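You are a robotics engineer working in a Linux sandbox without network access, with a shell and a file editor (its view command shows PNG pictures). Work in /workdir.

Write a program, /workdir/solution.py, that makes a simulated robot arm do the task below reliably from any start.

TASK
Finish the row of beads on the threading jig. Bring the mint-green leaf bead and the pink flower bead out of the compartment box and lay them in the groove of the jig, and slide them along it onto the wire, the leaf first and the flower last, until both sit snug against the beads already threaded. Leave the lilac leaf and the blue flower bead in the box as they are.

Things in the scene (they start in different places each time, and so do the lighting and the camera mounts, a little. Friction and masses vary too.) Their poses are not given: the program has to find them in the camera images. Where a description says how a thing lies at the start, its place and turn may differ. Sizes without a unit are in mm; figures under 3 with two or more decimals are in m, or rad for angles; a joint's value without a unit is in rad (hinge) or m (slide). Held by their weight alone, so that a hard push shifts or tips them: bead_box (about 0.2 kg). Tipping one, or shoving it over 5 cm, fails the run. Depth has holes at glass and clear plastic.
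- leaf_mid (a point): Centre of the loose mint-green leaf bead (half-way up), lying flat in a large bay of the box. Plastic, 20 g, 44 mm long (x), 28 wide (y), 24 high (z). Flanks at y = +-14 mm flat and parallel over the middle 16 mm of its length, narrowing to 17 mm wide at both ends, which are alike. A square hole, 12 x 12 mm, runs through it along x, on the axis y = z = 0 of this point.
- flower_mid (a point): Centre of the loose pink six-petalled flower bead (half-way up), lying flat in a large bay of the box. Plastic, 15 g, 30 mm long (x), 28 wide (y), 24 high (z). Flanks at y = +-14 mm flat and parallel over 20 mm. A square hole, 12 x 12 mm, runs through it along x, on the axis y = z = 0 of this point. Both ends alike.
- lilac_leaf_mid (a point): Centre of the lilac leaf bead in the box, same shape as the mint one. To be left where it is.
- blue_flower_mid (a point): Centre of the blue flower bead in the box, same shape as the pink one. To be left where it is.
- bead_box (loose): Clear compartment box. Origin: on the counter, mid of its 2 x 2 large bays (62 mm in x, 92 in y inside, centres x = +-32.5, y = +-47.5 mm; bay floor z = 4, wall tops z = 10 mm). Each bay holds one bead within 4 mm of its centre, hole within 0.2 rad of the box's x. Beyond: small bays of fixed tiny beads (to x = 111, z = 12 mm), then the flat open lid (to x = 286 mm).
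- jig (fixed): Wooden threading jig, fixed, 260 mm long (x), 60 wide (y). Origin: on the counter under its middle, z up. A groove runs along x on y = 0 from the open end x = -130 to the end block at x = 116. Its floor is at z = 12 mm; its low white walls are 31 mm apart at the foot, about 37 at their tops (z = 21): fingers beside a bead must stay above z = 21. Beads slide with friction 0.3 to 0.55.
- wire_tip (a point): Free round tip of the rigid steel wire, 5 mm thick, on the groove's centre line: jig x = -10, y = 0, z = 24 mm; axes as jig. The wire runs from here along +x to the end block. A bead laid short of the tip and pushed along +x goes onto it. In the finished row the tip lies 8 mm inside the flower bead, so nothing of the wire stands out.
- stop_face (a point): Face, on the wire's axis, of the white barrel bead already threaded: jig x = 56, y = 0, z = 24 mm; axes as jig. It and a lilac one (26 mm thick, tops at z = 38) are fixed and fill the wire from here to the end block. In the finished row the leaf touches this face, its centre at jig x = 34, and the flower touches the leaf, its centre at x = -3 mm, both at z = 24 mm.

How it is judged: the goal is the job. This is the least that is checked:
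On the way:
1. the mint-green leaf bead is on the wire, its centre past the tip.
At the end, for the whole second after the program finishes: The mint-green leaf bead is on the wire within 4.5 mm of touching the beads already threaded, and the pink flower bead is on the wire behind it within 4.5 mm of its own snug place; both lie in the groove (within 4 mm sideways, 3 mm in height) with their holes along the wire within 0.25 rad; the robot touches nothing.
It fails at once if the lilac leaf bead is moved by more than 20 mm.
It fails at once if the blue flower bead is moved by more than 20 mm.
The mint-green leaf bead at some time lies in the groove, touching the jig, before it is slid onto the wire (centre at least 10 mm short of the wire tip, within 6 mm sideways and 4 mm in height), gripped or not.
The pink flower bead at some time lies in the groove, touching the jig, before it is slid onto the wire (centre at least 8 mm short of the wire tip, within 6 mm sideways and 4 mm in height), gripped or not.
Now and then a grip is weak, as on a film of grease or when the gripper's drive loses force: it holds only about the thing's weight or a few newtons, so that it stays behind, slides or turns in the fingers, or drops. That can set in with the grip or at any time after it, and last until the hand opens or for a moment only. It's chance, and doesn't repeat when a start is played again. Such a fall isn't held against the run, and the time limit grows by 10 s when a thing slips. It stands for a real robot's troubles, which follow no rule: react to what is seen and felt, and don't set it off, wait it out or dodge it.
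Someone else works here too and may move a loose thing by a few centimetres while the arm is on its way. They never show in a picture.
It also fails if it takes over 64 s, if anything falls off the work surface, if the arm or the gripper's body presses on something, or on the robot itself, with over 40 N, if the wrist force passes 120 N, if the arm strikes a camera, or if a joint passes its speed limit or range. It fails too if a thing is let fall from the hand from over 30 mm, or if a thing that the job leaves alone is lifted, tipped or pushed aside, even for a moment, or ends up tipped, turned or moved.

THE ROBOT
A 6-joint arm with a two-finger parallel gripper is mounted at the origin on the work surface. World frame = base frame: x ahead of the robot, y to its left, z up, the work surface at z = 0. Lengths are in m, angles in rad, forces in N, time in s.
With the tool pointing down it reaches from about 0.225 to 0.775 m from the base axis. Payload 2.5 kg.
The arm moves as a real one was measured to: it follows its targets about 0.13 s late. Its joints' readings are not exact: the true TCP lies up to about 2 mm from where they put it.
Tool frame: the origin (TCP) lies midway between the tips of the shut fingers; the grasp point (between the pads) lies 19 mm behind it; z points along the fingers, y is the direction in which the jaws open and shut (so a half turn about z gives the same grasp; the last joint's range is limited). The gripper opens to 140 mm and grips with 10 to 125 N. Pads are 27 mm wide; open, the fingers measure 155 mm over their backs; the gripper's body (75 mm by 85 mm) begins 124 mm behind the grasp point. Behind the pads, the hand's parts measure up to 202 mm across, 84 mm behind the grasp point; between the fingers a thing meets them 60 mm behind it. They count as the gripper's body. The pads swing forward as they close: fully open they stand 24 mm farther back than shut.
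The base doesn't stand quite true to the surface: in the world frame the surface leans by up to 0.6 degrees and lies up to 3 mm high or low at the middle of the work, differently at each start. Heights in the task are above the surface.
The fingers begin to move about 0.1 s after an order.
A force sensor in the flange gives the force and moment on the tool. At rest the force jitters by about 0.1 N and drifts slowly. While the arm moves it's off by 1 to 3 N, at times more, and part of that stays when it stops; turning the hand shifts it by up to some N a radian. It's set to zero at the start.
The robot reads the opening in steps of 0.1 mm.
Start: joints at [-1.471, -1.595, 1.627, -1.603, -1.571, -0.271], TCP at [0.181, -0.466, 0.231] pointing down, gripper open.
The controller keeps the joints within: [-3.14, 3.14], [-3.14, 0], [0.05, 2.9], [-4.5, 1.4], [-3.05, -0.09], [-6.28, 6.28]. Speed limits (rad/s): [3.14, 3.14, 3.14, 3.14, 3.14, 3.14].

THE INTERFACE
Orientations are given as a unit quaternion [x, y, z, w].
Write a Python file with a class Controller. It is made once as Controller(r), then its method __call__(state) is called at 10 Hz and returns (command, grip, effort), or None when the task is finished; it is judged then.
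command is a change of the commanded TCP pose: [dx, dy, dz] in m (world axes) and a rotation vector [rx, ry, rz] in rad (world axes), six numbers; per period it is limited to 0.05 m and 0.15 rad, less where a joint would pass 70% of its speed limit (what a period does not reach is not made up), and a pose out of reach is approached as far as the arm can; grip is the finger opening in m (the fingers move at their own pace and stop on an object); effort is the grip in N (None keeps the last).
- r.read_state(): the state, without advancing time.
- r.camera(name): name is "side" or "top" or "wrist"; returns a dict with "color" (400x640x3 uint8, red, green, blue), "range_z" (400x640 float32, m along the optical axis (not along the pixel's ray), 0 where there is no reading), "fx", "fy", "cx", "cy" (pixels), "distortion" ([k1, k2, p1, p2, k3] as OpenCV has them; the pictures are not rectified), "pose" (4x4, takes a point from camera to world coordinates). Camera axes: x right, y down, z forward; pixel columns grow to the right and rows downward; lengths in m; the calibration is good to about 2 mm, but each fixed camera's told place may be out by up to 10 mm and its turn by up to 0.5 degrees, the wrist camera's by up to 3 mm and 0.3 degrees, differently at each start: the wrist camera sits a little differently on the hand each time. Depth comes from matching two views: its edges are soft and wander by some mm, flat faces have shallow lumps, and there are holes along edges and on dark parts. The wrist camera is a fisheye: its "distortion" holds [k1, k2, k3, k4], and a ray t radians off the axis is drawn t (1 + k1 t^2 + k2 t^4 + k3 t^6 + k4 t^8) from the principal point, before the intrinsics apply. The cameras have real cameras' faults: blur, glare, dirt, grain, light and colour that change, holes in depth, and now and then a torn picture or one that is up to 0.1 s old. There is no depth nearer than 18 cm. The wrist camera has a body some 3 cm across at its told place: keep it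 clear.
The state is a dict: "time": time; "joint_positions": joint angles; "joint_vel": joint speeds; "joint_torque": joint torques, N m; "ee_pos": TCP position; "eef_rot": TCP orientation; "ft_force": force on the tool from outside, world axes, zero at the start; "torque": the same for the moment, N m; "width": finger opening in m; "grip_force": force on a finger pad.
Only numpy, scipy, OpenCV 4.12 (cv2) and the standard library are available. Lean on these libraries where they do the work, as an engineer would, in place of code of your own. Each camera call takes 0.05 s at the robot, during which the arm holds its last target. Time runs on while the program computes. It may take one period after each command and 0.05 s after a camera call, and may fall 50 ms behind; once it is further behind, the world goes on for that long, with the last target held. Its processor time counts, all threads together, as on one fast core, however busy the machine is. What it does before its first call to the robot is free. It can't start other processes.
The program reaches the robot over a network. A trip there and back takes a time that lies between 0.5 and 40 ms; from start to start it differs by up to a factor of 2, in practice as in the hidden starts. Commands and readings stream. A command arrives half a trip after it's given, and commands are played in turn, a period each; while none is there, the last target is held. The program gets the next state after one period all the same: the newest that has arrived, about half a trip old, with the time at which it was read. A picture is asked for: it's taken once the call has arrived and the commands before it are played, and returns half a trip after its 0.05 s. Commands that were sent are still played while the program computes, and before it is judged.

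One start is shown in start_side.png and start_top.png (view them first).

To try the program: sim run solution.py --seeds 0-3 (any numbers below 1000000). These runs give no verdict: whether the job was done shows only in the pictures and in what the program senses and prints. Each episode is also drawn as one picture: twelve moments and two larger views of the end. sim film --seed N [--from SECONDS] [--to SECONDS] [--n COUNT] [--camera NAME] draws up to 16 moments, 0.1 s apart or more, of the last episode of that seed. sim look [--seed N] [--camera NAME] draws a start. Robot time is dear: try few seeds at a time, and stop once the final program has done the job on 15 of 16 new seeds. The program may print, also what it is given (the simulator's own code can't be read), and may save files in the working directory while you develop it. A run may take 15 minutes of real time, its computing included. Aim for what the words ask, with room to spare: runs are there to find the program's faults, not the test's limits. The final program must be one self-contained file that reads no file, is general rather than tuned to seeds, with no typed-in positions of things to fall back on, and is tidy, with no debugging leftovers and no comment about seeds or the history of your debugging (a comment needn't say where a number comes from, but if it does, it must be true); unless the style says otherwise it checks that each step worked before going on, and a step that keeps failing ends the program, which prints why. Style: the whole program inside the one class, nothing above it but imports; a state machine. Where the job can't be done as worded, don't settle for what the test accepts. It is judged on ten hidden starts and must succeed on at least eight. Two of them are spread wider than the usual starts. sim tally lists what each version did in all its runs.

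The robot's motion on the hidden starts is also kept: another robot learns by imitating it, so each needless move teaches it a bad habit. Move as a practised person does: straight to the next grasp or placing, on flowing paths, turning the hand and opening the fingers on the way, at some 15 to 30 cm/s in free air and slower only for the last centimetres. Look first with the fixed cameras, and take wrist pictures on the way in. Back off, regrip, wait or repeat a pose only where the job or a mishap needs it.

View /workdir/start_side.png

View /workdir/start_top.png

```bash
cd /workdir; ls -la; sim --help; sim run --help; sim film --help; sim look --help; nproc; python3 -V
```

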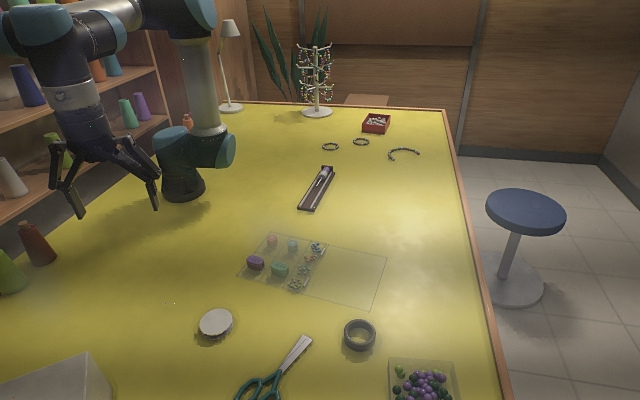

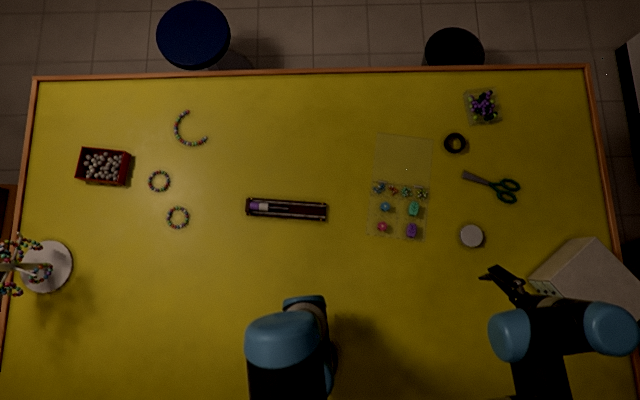

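```text
total 652
drwxr-xr-x  3 agent agent   4096 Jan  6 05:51 .
drwxr-xr-x 23 root  root    4096 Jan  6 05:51 ..
drwxr-xr-x  2 agent agent   4096 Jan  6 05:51 pics
-rw-r--r--  1 agent agent 326425 Jan  1  1970 start_side.png
-rw-r--r--  1 agent agent 324965 Jan  1  1970 start_top.png
usage: sim [-h] {run,look,film,tally} ...

positional arguments:
  {run,look,film,tally}

options:
  -h, --help            show this help message and exit
usage: sim run [-h] [--seeds SEEDS] [--film] program

positional arguments:
  program

options:
  -h, --help     show this help message and exit
  --seeds SEEDS
  --film
usage: sim film [-h] [--seed SEED] [--from START] [--to STOP] [--n N]
                [--camera CAMERA]

options:
  -h, --help       show this help message and exit
  --seed SEED
  --from START
  --to STOP
  --n N
  --camera CAMERA
usage: sim look [-h] [--seed SEED] [--camera CAMERA]

options:
  -h, --help       show this help message and exit
  --seed SEED
  --camera CAMERA
4
Python 3.13.15
```

```bash
cd /workdir; mkdir -p data; cat > probe.py <<'E'
import numpy as np, pickle, time, os, glob
class Controller:
    def __init__(s,r):
        s.r=r
    def __call__(s,st):
        d={'st':st}
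        for n in ('top','side','wrist'):
            d[n]=s.r.camera(n)
        d['top2']=s.r.camera('top')
        k=len(glob.glob('/workdir/data/start_*.pkl'))
        pickle.dump(d,open(f'/workdir/data/start_{k}.pkl','wb'))
        print(k,st)
        for n in ('top','side','wrist'):
            print(n,{a:b for a,b in d[n].items() if a not in('color','range_z')})
        return None
E
sim run probe.py --seeds 0-0; ls data pics; sim tally
```

```text
seed 0: ran (1.57 s)
  peaks (forces smoothed over 0.04 s; joint_speed as a share of its limit): {'wrist_N': 0.02, 'joint_speed': 0.0}
  printed:
    0 {'time': 0.0, 'joint_positions': array([-1.471308, -1.5945  ,  1.627212, -1.6035  , -1.5708  , -0.27132 ]), 'joint_vel': array([ 5.43223238e-04, -4.32725531e-04, -1.20482952e-03, -3.38513399e-04,
           -1.08450327e-03, -3.36795087e-05]), 'joint_torque': array([-7.34668069e-02, -2.23643988e+01, -2.37101762e+01, -2.66782380e+00,
           -6.05064874e-03,  1.06113958e-02]), 'ee_pos': array([ 0.18118206, -0.46602295,  0.23119296]), 'eef_rot': array([ 8.25339003e-01, -5.64637521e-01, -4.08580889e-06, -2.00328554e-06]), 'ft_force': array([0., 0., 0.]), 'torque': array([-3.89479293e-05, -5.48009808e-04,  3.31496832e-04]), 'grip_force': 0.0, 'width': 0.14006}
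    top {'fx': 360.09444444444443, 'fy': 359.6388888888889, 'cx': 323.3777777777778, 'cy': 199.73888888888888, 'distortion': array([-0.0562 ,  0.06441,  0.0006 ,  0.00081, -0.02084]), 'pose': array([[-0.01013712, -0.98275009,  0.18466047,  0.3040595 ],
           [-0.99994007,  0.01072636,  0.00219222, -0.05095997],
           [-0.00413514, -0.18462718, -0.98279993,  1.17392443],
           [ 0.        ,  0.        ,  0.        ,  1.        ]])}
    side {'fx': 360.09444444444443, 'fy': 359.6388888888889, 'cx': 323.3777777777778, 'cy': 199.73888888888888, 'distortion': array([-0.0562 ,  0.06441,  0.0006 ,  0.00081, -0.02084]), 'pose': array([[ 0.97686812,  0.11896052, -0.17769937,  0.71505767],
           [ 0.21372478, -0.51554651,  0.82977919, -0.98942049],
           [ 0.00709867, -0.8485636 , -0.52904577,  0.65255309],
           [ 0.        ,  0.        ,  0.        ,  1.        ]])}
    wrist {'fx': 419.3, 'fy': 419.0, 'cx': 319.5, 'cy': 199.5, 'distortion': array([-0.012,  0.   ,  0.   ,  0.   ]), 'pose': array([[-9.31965032e-01, -3.52991373e-01, -8.26938262e-02,
             2.07822068e-01],
           [-3.62548152e-01,  9.07477689e-01,  2.12233555e-01,
            -5.38426719e-01],
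           [ 1.26188345e-04,  2.27774746e-01, -9.73713844e-01,
             4.54708085e-01],
           [ 0.00000000e+00,  0.00000000e+00,  0.00000000e+00,
             1.00000000e+00]])}
1 run
data:
start_0.pkl

pics:
version 1, probe.py: 1 runs, on seeds 0; peak wrist force 0 N, highest fall 0 mm, largest shift of a thing to be left alone 0 mm
The program as it stands hasn't run.
```

```bash
cd /workdir; sim run probe.py --seeds 1-5 | grep -E "seed|^    [0-9]"|cut -c1-100; cat > v.py <<'E'
import pickle,cv2,numpy as np,sys
ims=[]
for k in range(6):
    d=pickle.load(open(f'data/start_{k}.pkl','rb'))
    ims.append(np.hstack([d[n]['color'] for n in ('top','side','wrist')]))
cv2.imwrite('a.png',np.vstack(ims[:3])[...,::-1])
cv2.imwrite('b.png',np.vstack(ims[3:])[...,::-1])
E
python3 v.py; ls pics; python3 -c "import matplotlib"
```

View /workdir/a.png

View /workdir/b.png

```text
seed 1: ran (1.57 s)
    4 {'time': 0.0, 'joint_positions': array([-1.471296, -1.5945  ,  1.6272  , -1.603512, -1.5708  ,
seed 2: ran (1.58 s)
    2 {'time': 0.0, 'joint_positions': array([-1.471284, -1.5945  ,  1.627212, -1.6035  , -1.570812,
seed 3: ran (1.57 s)
    3 {'time': 0.0, 'joint_positions': array([-1.471296, -1.5945  ,  1.6272  , -1.6035  , -1.570788,
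seed 4: ran (1.57 s)
    1 {'time': 0.0, 'joint_positions': array([-1.471296, -1.5945  ,  1.6272  , -1.603488, -1.5708  ,
seed 5: ran (1.57 s)
    5 {'time': 0.0, 'joint_positions': array([-1.471296, -1.5945  ,  1.6272  , -1.603512, -1.570788,
Traceback (most recent call last):
  File "<string>", line 1, in <module>
    import matplotlib
ModuleNotFoundError: No module named 'matplotlib'
```

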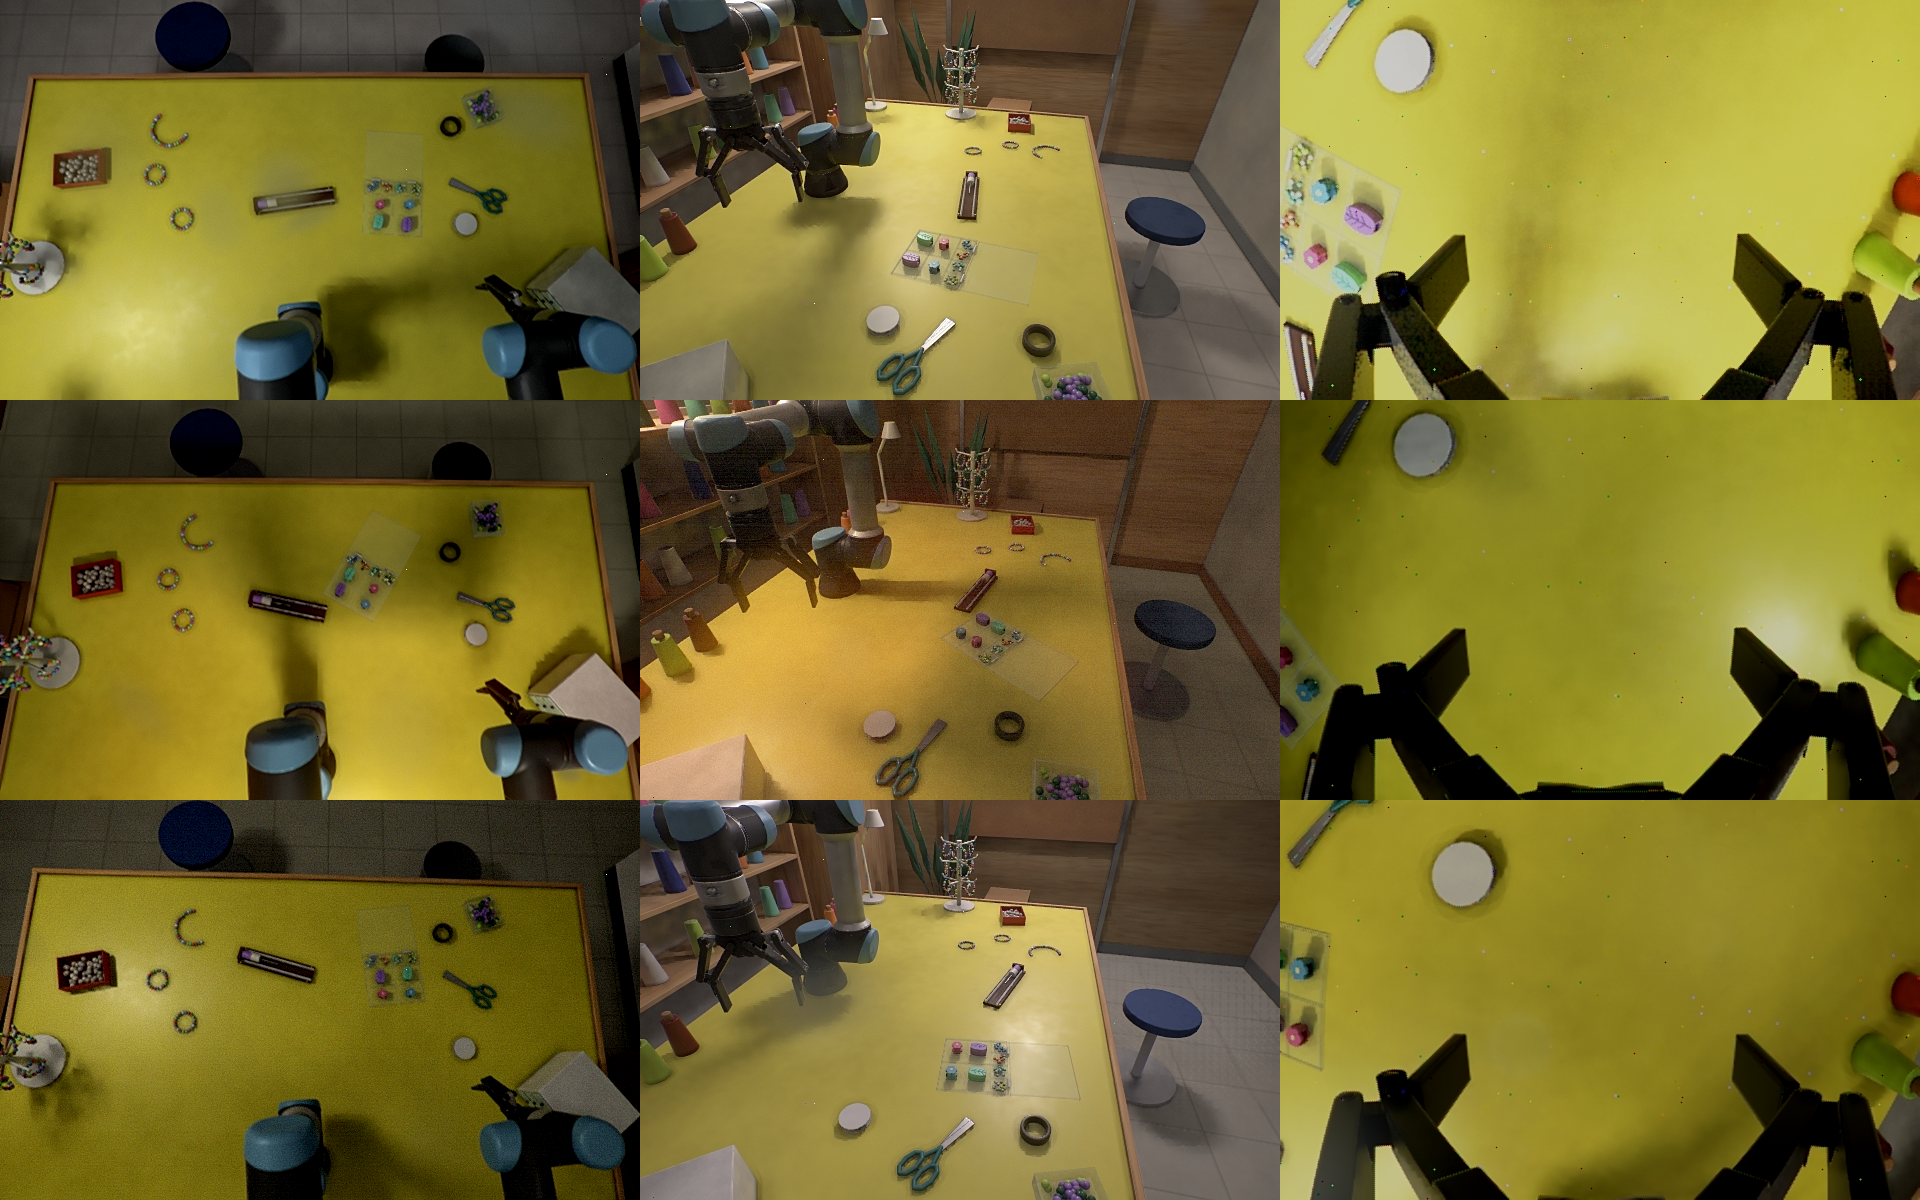

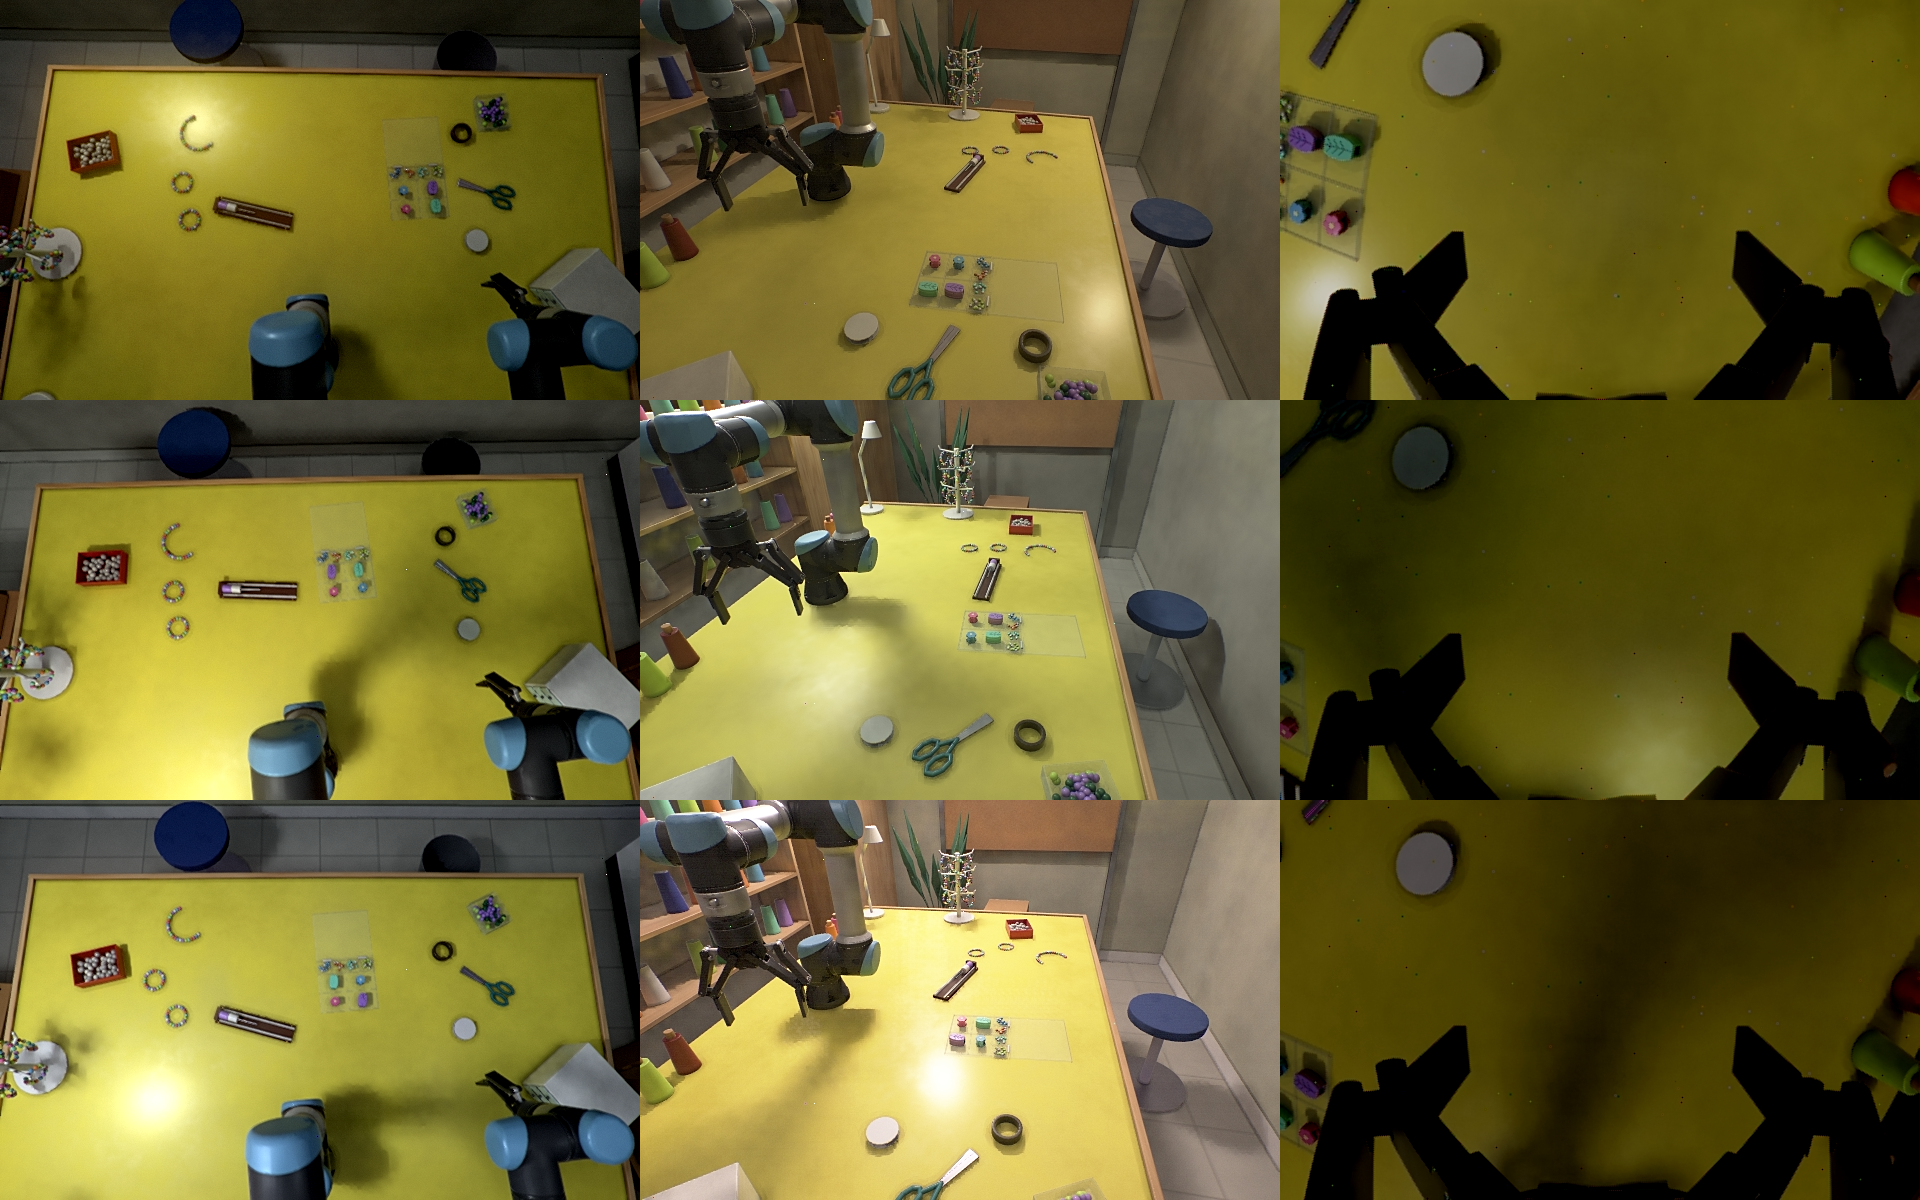

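```bash
cd /workdir; cat > lib.py <<'E'
import pickle,cv2,numpy as np
def load(f): return pickle.load(open(f,'rb'))
def K(c): return np.array([[c['fx'],0,c['cx']],[0,c['fy'],c['cy']],[0,0,1.]])
def rays(c):
    uv=np.stack(np.meshgrid(np.arange(640.),np.arange(400.)),-1).reshape(-1,1,2)
    d=np.array(c['distortion'],float)
    n=cv2.fisheye.undistortPoints(uv,K(c),d) if len(d)==4 else cv2.undistortPoints(uv,K(c),d)
    return np.concatenate([n.reshape(400,640,2),np.ones((400,640,1))],-1)
def cloud(c):
    return (rays(c)*c['range_z'][...,None])@c['pose'][:3,:3].T+c['pose'][:3,3]
def proj(c,P):
    sh=P.shape[:-1]
    q=(P.reshape(-1,3)-c['pose'][:3,3])@c['pose'][:3,:3]
    d=np.array(c['distortion'],float)
    if len(d)==4: uv=cv2.fisheye.projectPoints(q.reshape(-1,1,3),np.zeros(3),np.zeros(3),K(c),d)[0]
    else: uv=cv2.projectPoints(q,np.zeros(3),np.zeros(3),K(c),d)[0]
    return uv.reshape(*sh,2).astype(np.float32)
def ortho(c,img,x0,x1,y0,y1,z,res):
    X,Y=np.meshgrid(np.arange(x1,x0,-res),np.arange(y1,y0,-res),indexing='ij')
    uv=proj(c,np.stack([X,Y,X*0+z],-1))
    return cv2.remap(img,uv[...,0],uv[...,1],cv2.INTER_LINEAR)
def hcol(c,lo=-.01,hi=.05):
    z=cloud(c)[...,2]
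    im=cv2.applyColorMap(np.clip((z-lo)/(hi-lo)*255,0,255).astype(np.uint8),cv2.COLORMAP_TURBO)[...,::-1].copy()
    im[c['range_z']==0]=0
    return im
E
cat > v.py <<'E'
from lib import *
rows=[]
for k in (0,1,2):
    d=load(f'data/start_{k}.pkl')
    for f in (lambda c:c['color'],hcol):
        rows.append(np.hstack([ortho(d[n],f(d[n]),.35,.65,-.45,.35,.024,.001) for n in('top','side')]))
cv2.imwrite('a.png',np.vstack(rows)[...,::-1])
E
python3 v.py
```

View /workdir/a.png

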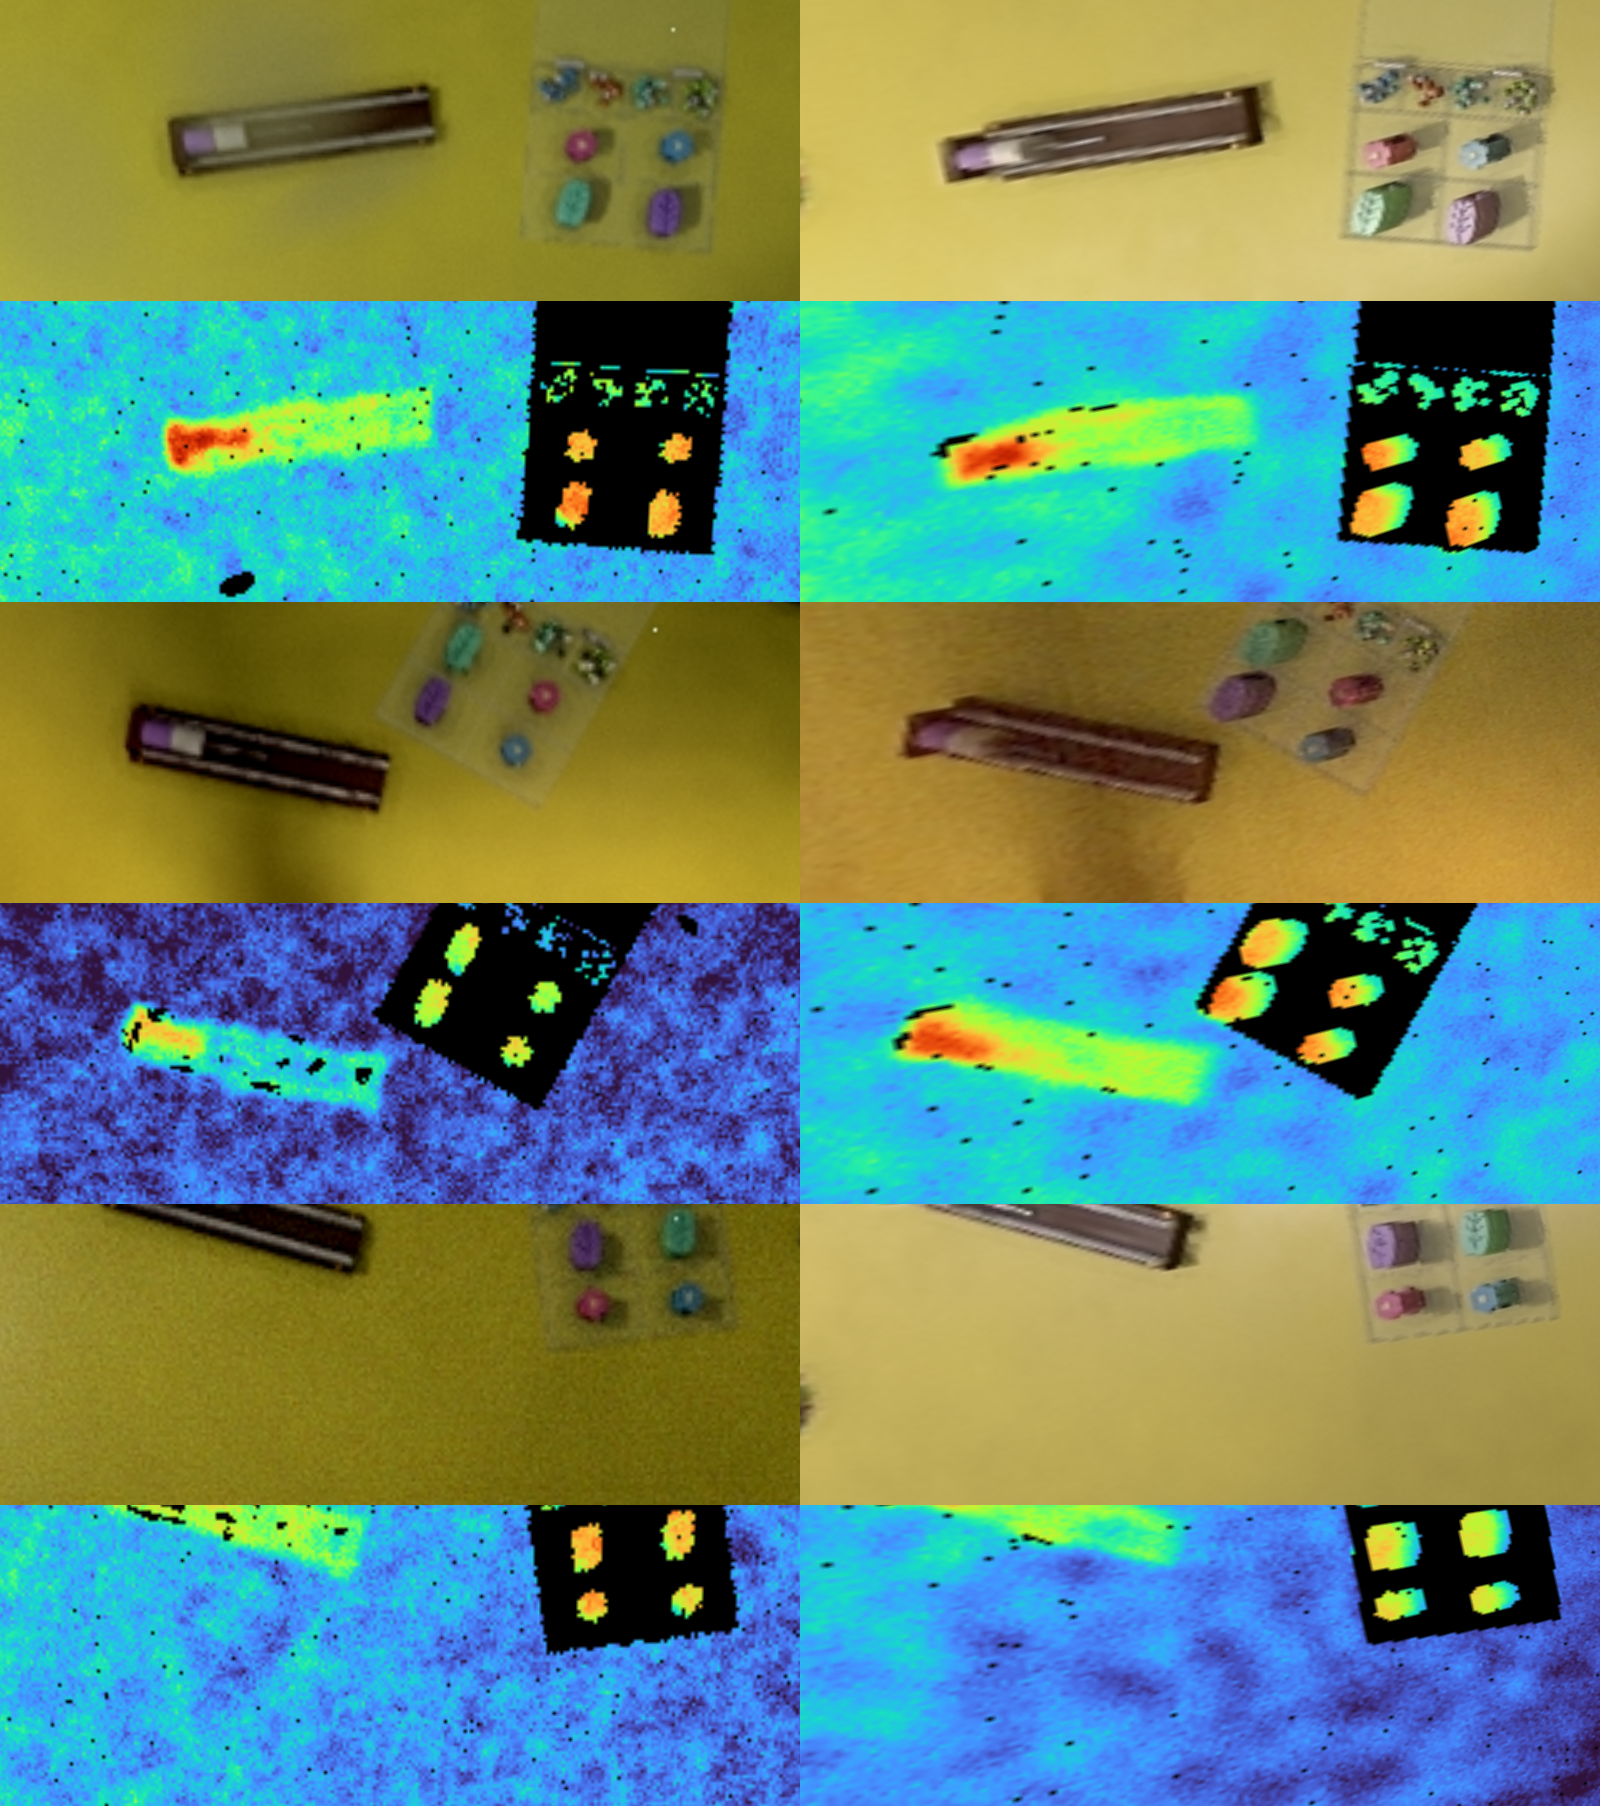

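```bash
cd /workdir; cat > coarse.py <<'E'
from lib import *
def coarse(c):
    P=cloud(c); ok=c['range_z']>0
    zone=ok&(P[...,0]>.25)&(P[...,0]<.8)&(abs(P[...,1])<.5)&(abs(P[...,2])<.03)
    p=P[zone][::7]; A=np.c_[p[:,:2],np.ones(len(p))]; w=np.ones(len(p),bool)
    for t in (.008,.005,.004):
        pl=np.linalg.lstsq(A[w],p[w,2],rcond=None)[0]; w=abs(A@pl-p[:,2])<t
    H=P[...,2]-P[...,:2]@pl[:2]-pl[2]
    m=ok&(H>.008)&(H<.06)&(P[...,0]>.2)&(P[...,0]<.85)&(abs(P[...,1])<.55)
    m=cv2.morphologyEx(m.astype(np.uint8),cv2.MORPH_CLOSE,np.ones((2,2),np.uint8))
    n,l,s,_=cv2.connectedComponentsWithStats(m,connectivity=4)
    out=[]
    hole=cv2.blur((~ok).astype(np.float32),(21,21))
    for i in range(1,n):
        if s[i,4]<35: continue
        k=(l==i)&ok; p=P[k]
        (x,y),(a,b),an=cv2.minAreaRect(p[:,:2].astype(np.float32))
        if a<b: a,b,an=b,a,an+90
        out.append(dict(xy=np.array([x,y]),L=a,W=b,yaw=np.radians(an),h=np.median(H[k]),rgb=np.median(c['color'][k],0),hole=hole[k].mean(),n=len(p),p=p,H=H[k]))
    return pl,out
def scene(c):
    pl,o=coarse(c)
    b=[q for q in o if q['hole']>.4 and q['h']>.018 and q['L']<.06]
    b.sort(key=lambda q:-q['n']); b=b[:4]
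    g=lambda q:q['rgb'][1]/q['rgb'][0]
    leaf=max(b[:2],key=g); fl=min(b[2:],key=g)
    j=[q for q in o if .23<q['L']<.3 and .045<q['W']<.085][0]
    d=j['p'][j['H']>.028,:2].mean(0)-j['xy']
    if d@[np.cos(j['yaw']),np.sin(j['yaw'])]<0: j['yaw']+=np.pi
    return pl,leaf,fl,j
if __name__=='__main__':
  np.set_printoptions(precision=3,suppress=True)
  for k in range(6):
    d=load(f'data/start_{k}.pkl')
    pl,o=coarse(d['top']);print(k,pl, coarse(d['side'])[0])
    for q in o: print('  ',q['xy'],'%.3f %.3f yaw %.2f h %.3f hole %.2f n %d'%(q['L'],q['W'],q['yaw'],q['h'],q['hole'],q['n']),q['rgb'])
    scene(d['top'])
E
python3 coarse.py
```

```text
0 [-0.002  0.007  0.007] [-0.007  0.009  0.01 ]
   [ 0.776 -0.495] 0.085 0.070 yaw 2.25 h 0.013 hole 0.04 n 222 [14.  8.  0.]
   [0.804 0.532] 0.042 0.013 yaw 2.75 h 0.007 hole 0.01 n 35 [75. 77. 49.]
   [0.726 0.513] 0.069 0.029 yaw 0.93 h 0.010 hole 0.00 n 94 [105.   94.5  48. ]
   [0.52  0.049] 0.276 0.068 yaw 1.70 h 0.013 hole 0.01 n 1364 [83. 77. 46.]
   [ 0.502 -0.232] 0.023 0.022 yaw 1.62 h 0.025 hole 0.84 n 49 [118.  54.  74.]
   [ 0.5   -0.327] 0.026 0.020 yaw 2.34 h 0.028 hole 0.85 n 47 [ 57.  94. 111.]
   [ 0.435 -0.515] 0.081 0.066 yaw 1.13 h 0.016 hole 0.01 n 408 [119.  120.  115.5]
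   [ 0.444 -0.224] 0.041 0.023 yaw 2.83 h 0.029 hole 0.71 n 87 [ 71. 127. 102.]
   [ 0.435 -0.315] 0.043 0.026 yaw 3.07 h 0.027 hole 0.68 n 96 [ 84.5  61.  111.5]
1 [-0.009 -0.001 -0.   ] [-0.009  0.003  0.009]
   [0.807 0.452] 0.091 0.018 yaw 2.35 h 0.007 hole 0.00 n 87 [91. 78. 17.]
   [0.707 0.433] 0.075 0.022 yaw 1.37 h 0.008 hole 0.00 n 50 [92.  77.  47.5]
   [ 0.689 -0.466] 0.077 0.069 yaw 0.91 h 0.012 hole 0.06 n 200 [7. 1. 0.]
   [ 0.604 -0.114] 0.043 0.021 yaw 2.69 h 0.026 hole 0.73 n 77 [ 57. 105.  73.]
   [0.579 0.523] 0.071 0.041 yaw 0.65 h 0.008 hole 0.00 n 100 [99.  80.  31.5]
   [0.593 0.479] 0.039 0.017 yaw 0.81 h 0.009 hole 0.00 n 40 [110. 100.  20.]
   [ 0.549 -0.083] 0.043 0.023 yaw 2.65 h 0.028 hole 0.70 n 83 [70. 43. 77.]
   [ 0.556 -0.197] 0.027 0.023 yaw 1.66 h 0.023 hole 0.84 n 51 [108.  45.  50.]
   [0.492 0.097] 0.273 0.071 yaw 1.38 h 0.014 hole 0.05 n 1196 [40. 22.  1.]
   [ 0.501 -0.169] 0.027 0.023 yaw 1.66 h 0.027 hole 0.83 n 47 [66. 84. 85.]
   [ 0.403 -0.526] 0.072 0.059 yaw 0.04 h 0.016 hole 0.00 n 316 [140. 127. 112.]
2 [0.005 0.009 0.   ] [ 0.01   0.011 -0.005]
   [ 0.777 -0.475] 0.076 0.069 yaw 1.37 h 0.013 hole 0.04 n 169 [12.  8.  0.]
   [0.751 0.469] 0.043 0.018 yaw 0.39 h 0.009 hole 0.01 n 40 [93.  67.  35.5]
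   [0.645 0.116] 0.272 0.069 yaw 1.30 h 0.015 hole 0.06 n 1130 [40. 29. 10.]
   [ 0.672 -0.254] 0.030 0.018 yaw 0.64 h 0.012 hole 0.87 n 18 [82.5 52.5 13.5]
   [ 0.619 -0.329] 0.041 0.028 yaw 0.00 h 0.028 hole 0.75 n 87 [49. 94. 66.]
   [ 0.606 -0.237] 0.040 0.025 yaw 3.11 h 0.029 hole 0.76 n 82 [68. 43. 81.]
   [ 0.555 -0.341] 0.024 0.020 yaw 2.21 h 0.025 hole 0.80 n 46 [40. 70. 77.]
   [ 0.547 -0.244] 0.025 0.021 yaw 2.35 h 0.028 hole 0.83 n 48 [106.   40.   53.5]
   [0.414 0.423] 0.043 0.014 yaw 1.12 h 0.009 hole 0.00 n 42 [90.5 94.  42. ]
   [ 0.374 -0.523] 0.074 0.072 yaw 1.03 h 0.017 hole 0.09 n 305 [109. 106.  92.]
3 [ 0.008 -0.002  0.   ] [ 0.012 -0.005 -0.02 ]
   [ 0.744 -0.501] 0.081 0.077 yaw 2.57 h 0.013 hole 0.06 n 262 [22. 12.  0.]
   [ 0.593 -0.268] 0.033 0.013 yaw 2.51 h 0.013 hole 0.78 n 15 [56. 59. 56.]
   [ 0.544 -0.384] 0.043 0.029 yaw 2.94 h 0.027 hole 0.71 n 98 [71.  46.5 91. ]
   [ 0.534 -0.287] 0.023 0.021 yaw 1.40 h 0.030 hole 0.86 n 46 [58.  84.5 98. ]
   [0.45 0.21] 0.274 0.072 yaw 1.37 h 0.013 hole 0.02 n 1351 [61. 42.  7.]
   [ 0.483 -0.394] 0.041 0.028 yaw 3.09 h 0.026 hole 0.65 n 105 [ 60. 106.  83.]
   [ 0.47  -0.293] 0.023 0.020 yaw 1.64 h 0.031 hole 0.83 n 43 [105.  43.  60.]
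   [ 0.375 -0.524] 0.069 0.061 yaw 3.11 h 0.015 hole 0.01 n 325 [102. 105.  97.]
4 [-0.009  0.007 -0.   ] [-0.012 -0.002  0.   ]
   [ 0.831 -0.546] 0.039 0.017 yaw 0.21 h 0.025 hole 0.51 n 44 [ 77.5  59.5 101. ]
   [ 0.74 -0.47] 0.065 0.065 yaw 0.45 h 0.011 hole 0.04 n 173 [35. 32.  0.]
   [ 0.663 -0.032] 0.033 0.012 yaw 2.31 h 0.011 hole 0.74 n 16 [ 81.5  96.  101.5]
   [ 0.613 -0.149] 0.042 0.024 yaw 3.10 h 0.028 hole 0.76 n 86 [ 91.5 156.  125. ]
   [ 0.608 -0.059] 0.040 0.020 yaw 3.12 h 0.028 hole 0.79 n 76 [118.   84.5 143. ]
   [ 0.606 -0.462] 0.042 0.019 yaw 1.03 h 0.007 hole 0.00 n 35 [71. 75. 71.]
   [0.545 0.192] 0.278 0.081 yaw 1.51 h 0.015 hole 0.03 n 1336 [87. 70. 45.]
   [ 0.55  -0.161] 0.025 0.022 yaw 2.14 h 0.025 hole 0.80 n 51 [ 78. 113. 130.]
   [ 0.537 -0.065] 0.025 0.022 yaw 2.52 h 0.027 hole 0.83 n 41 [160.  81. 106.]
   [ 0.529 -0.547] 0.035 0.030 yaw 0.81 h 0.008 hole 0.05 n 47 [17. 39. 24.]
   [ 0.4   -0.513] 0.080 0.072 yaw 1.57 h 0.015 hole 0.00 n 386 [ 97. 104.  94.]
5 [-0.     0.01  -0.006] [0.002 0.014 0.007]
   [0.736 0.403] 0.052 0.018 yaw 1.98 h 0.007 hole 0.09 n 47 [133. 126.  83.]
   [ 0.677 -0.464] 0.084 0.061 yaw 1.44 h 0.013 hole 0.03 n 190 [37. 32.  5.]
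   [ 0.619 -0.051] 0.030 0.016 yaw 1.99 h 0.014 hole 0.71 n 17 [ 98. 116. 125.]
   [ 0.568 -0.081] 0.041 0.020 yaw 3.12 h 0.025 hole 0.78 n 76 [104. 181. 164.]
   [ 0.57 -0.17] 0.022 0.022 yaw 0.65 h 0.028 hole 0.87 n 41 [ 85. 129. 163.]
   [ 0.506 -0.173] 0.041 0.024 yaw 3.09 h 0.028 hole 0.68 n 84 [113.  87. 162.]
   [ 0.502 -0.084] 0.022 0.022 yaw 0.30 h 0.028 hole 0.82 n 47 [157.  83. 116.]
   [0.433 0.181] 0.271 0.063 yaw 1.29 h 0.013 hole 0.03 n 1296 [84.  73.  60.5]
   [ 0.406 -0.518] 0.084 0.074 yaw 1.06 h 0.016 hole 0.00 n 410 [157. 163. 172.]
   [0.439 0.446] 0.046 0.018 yaw 1.24 h 0.008 hole 0.01 n 44 [133.5 133.   92. ]
```

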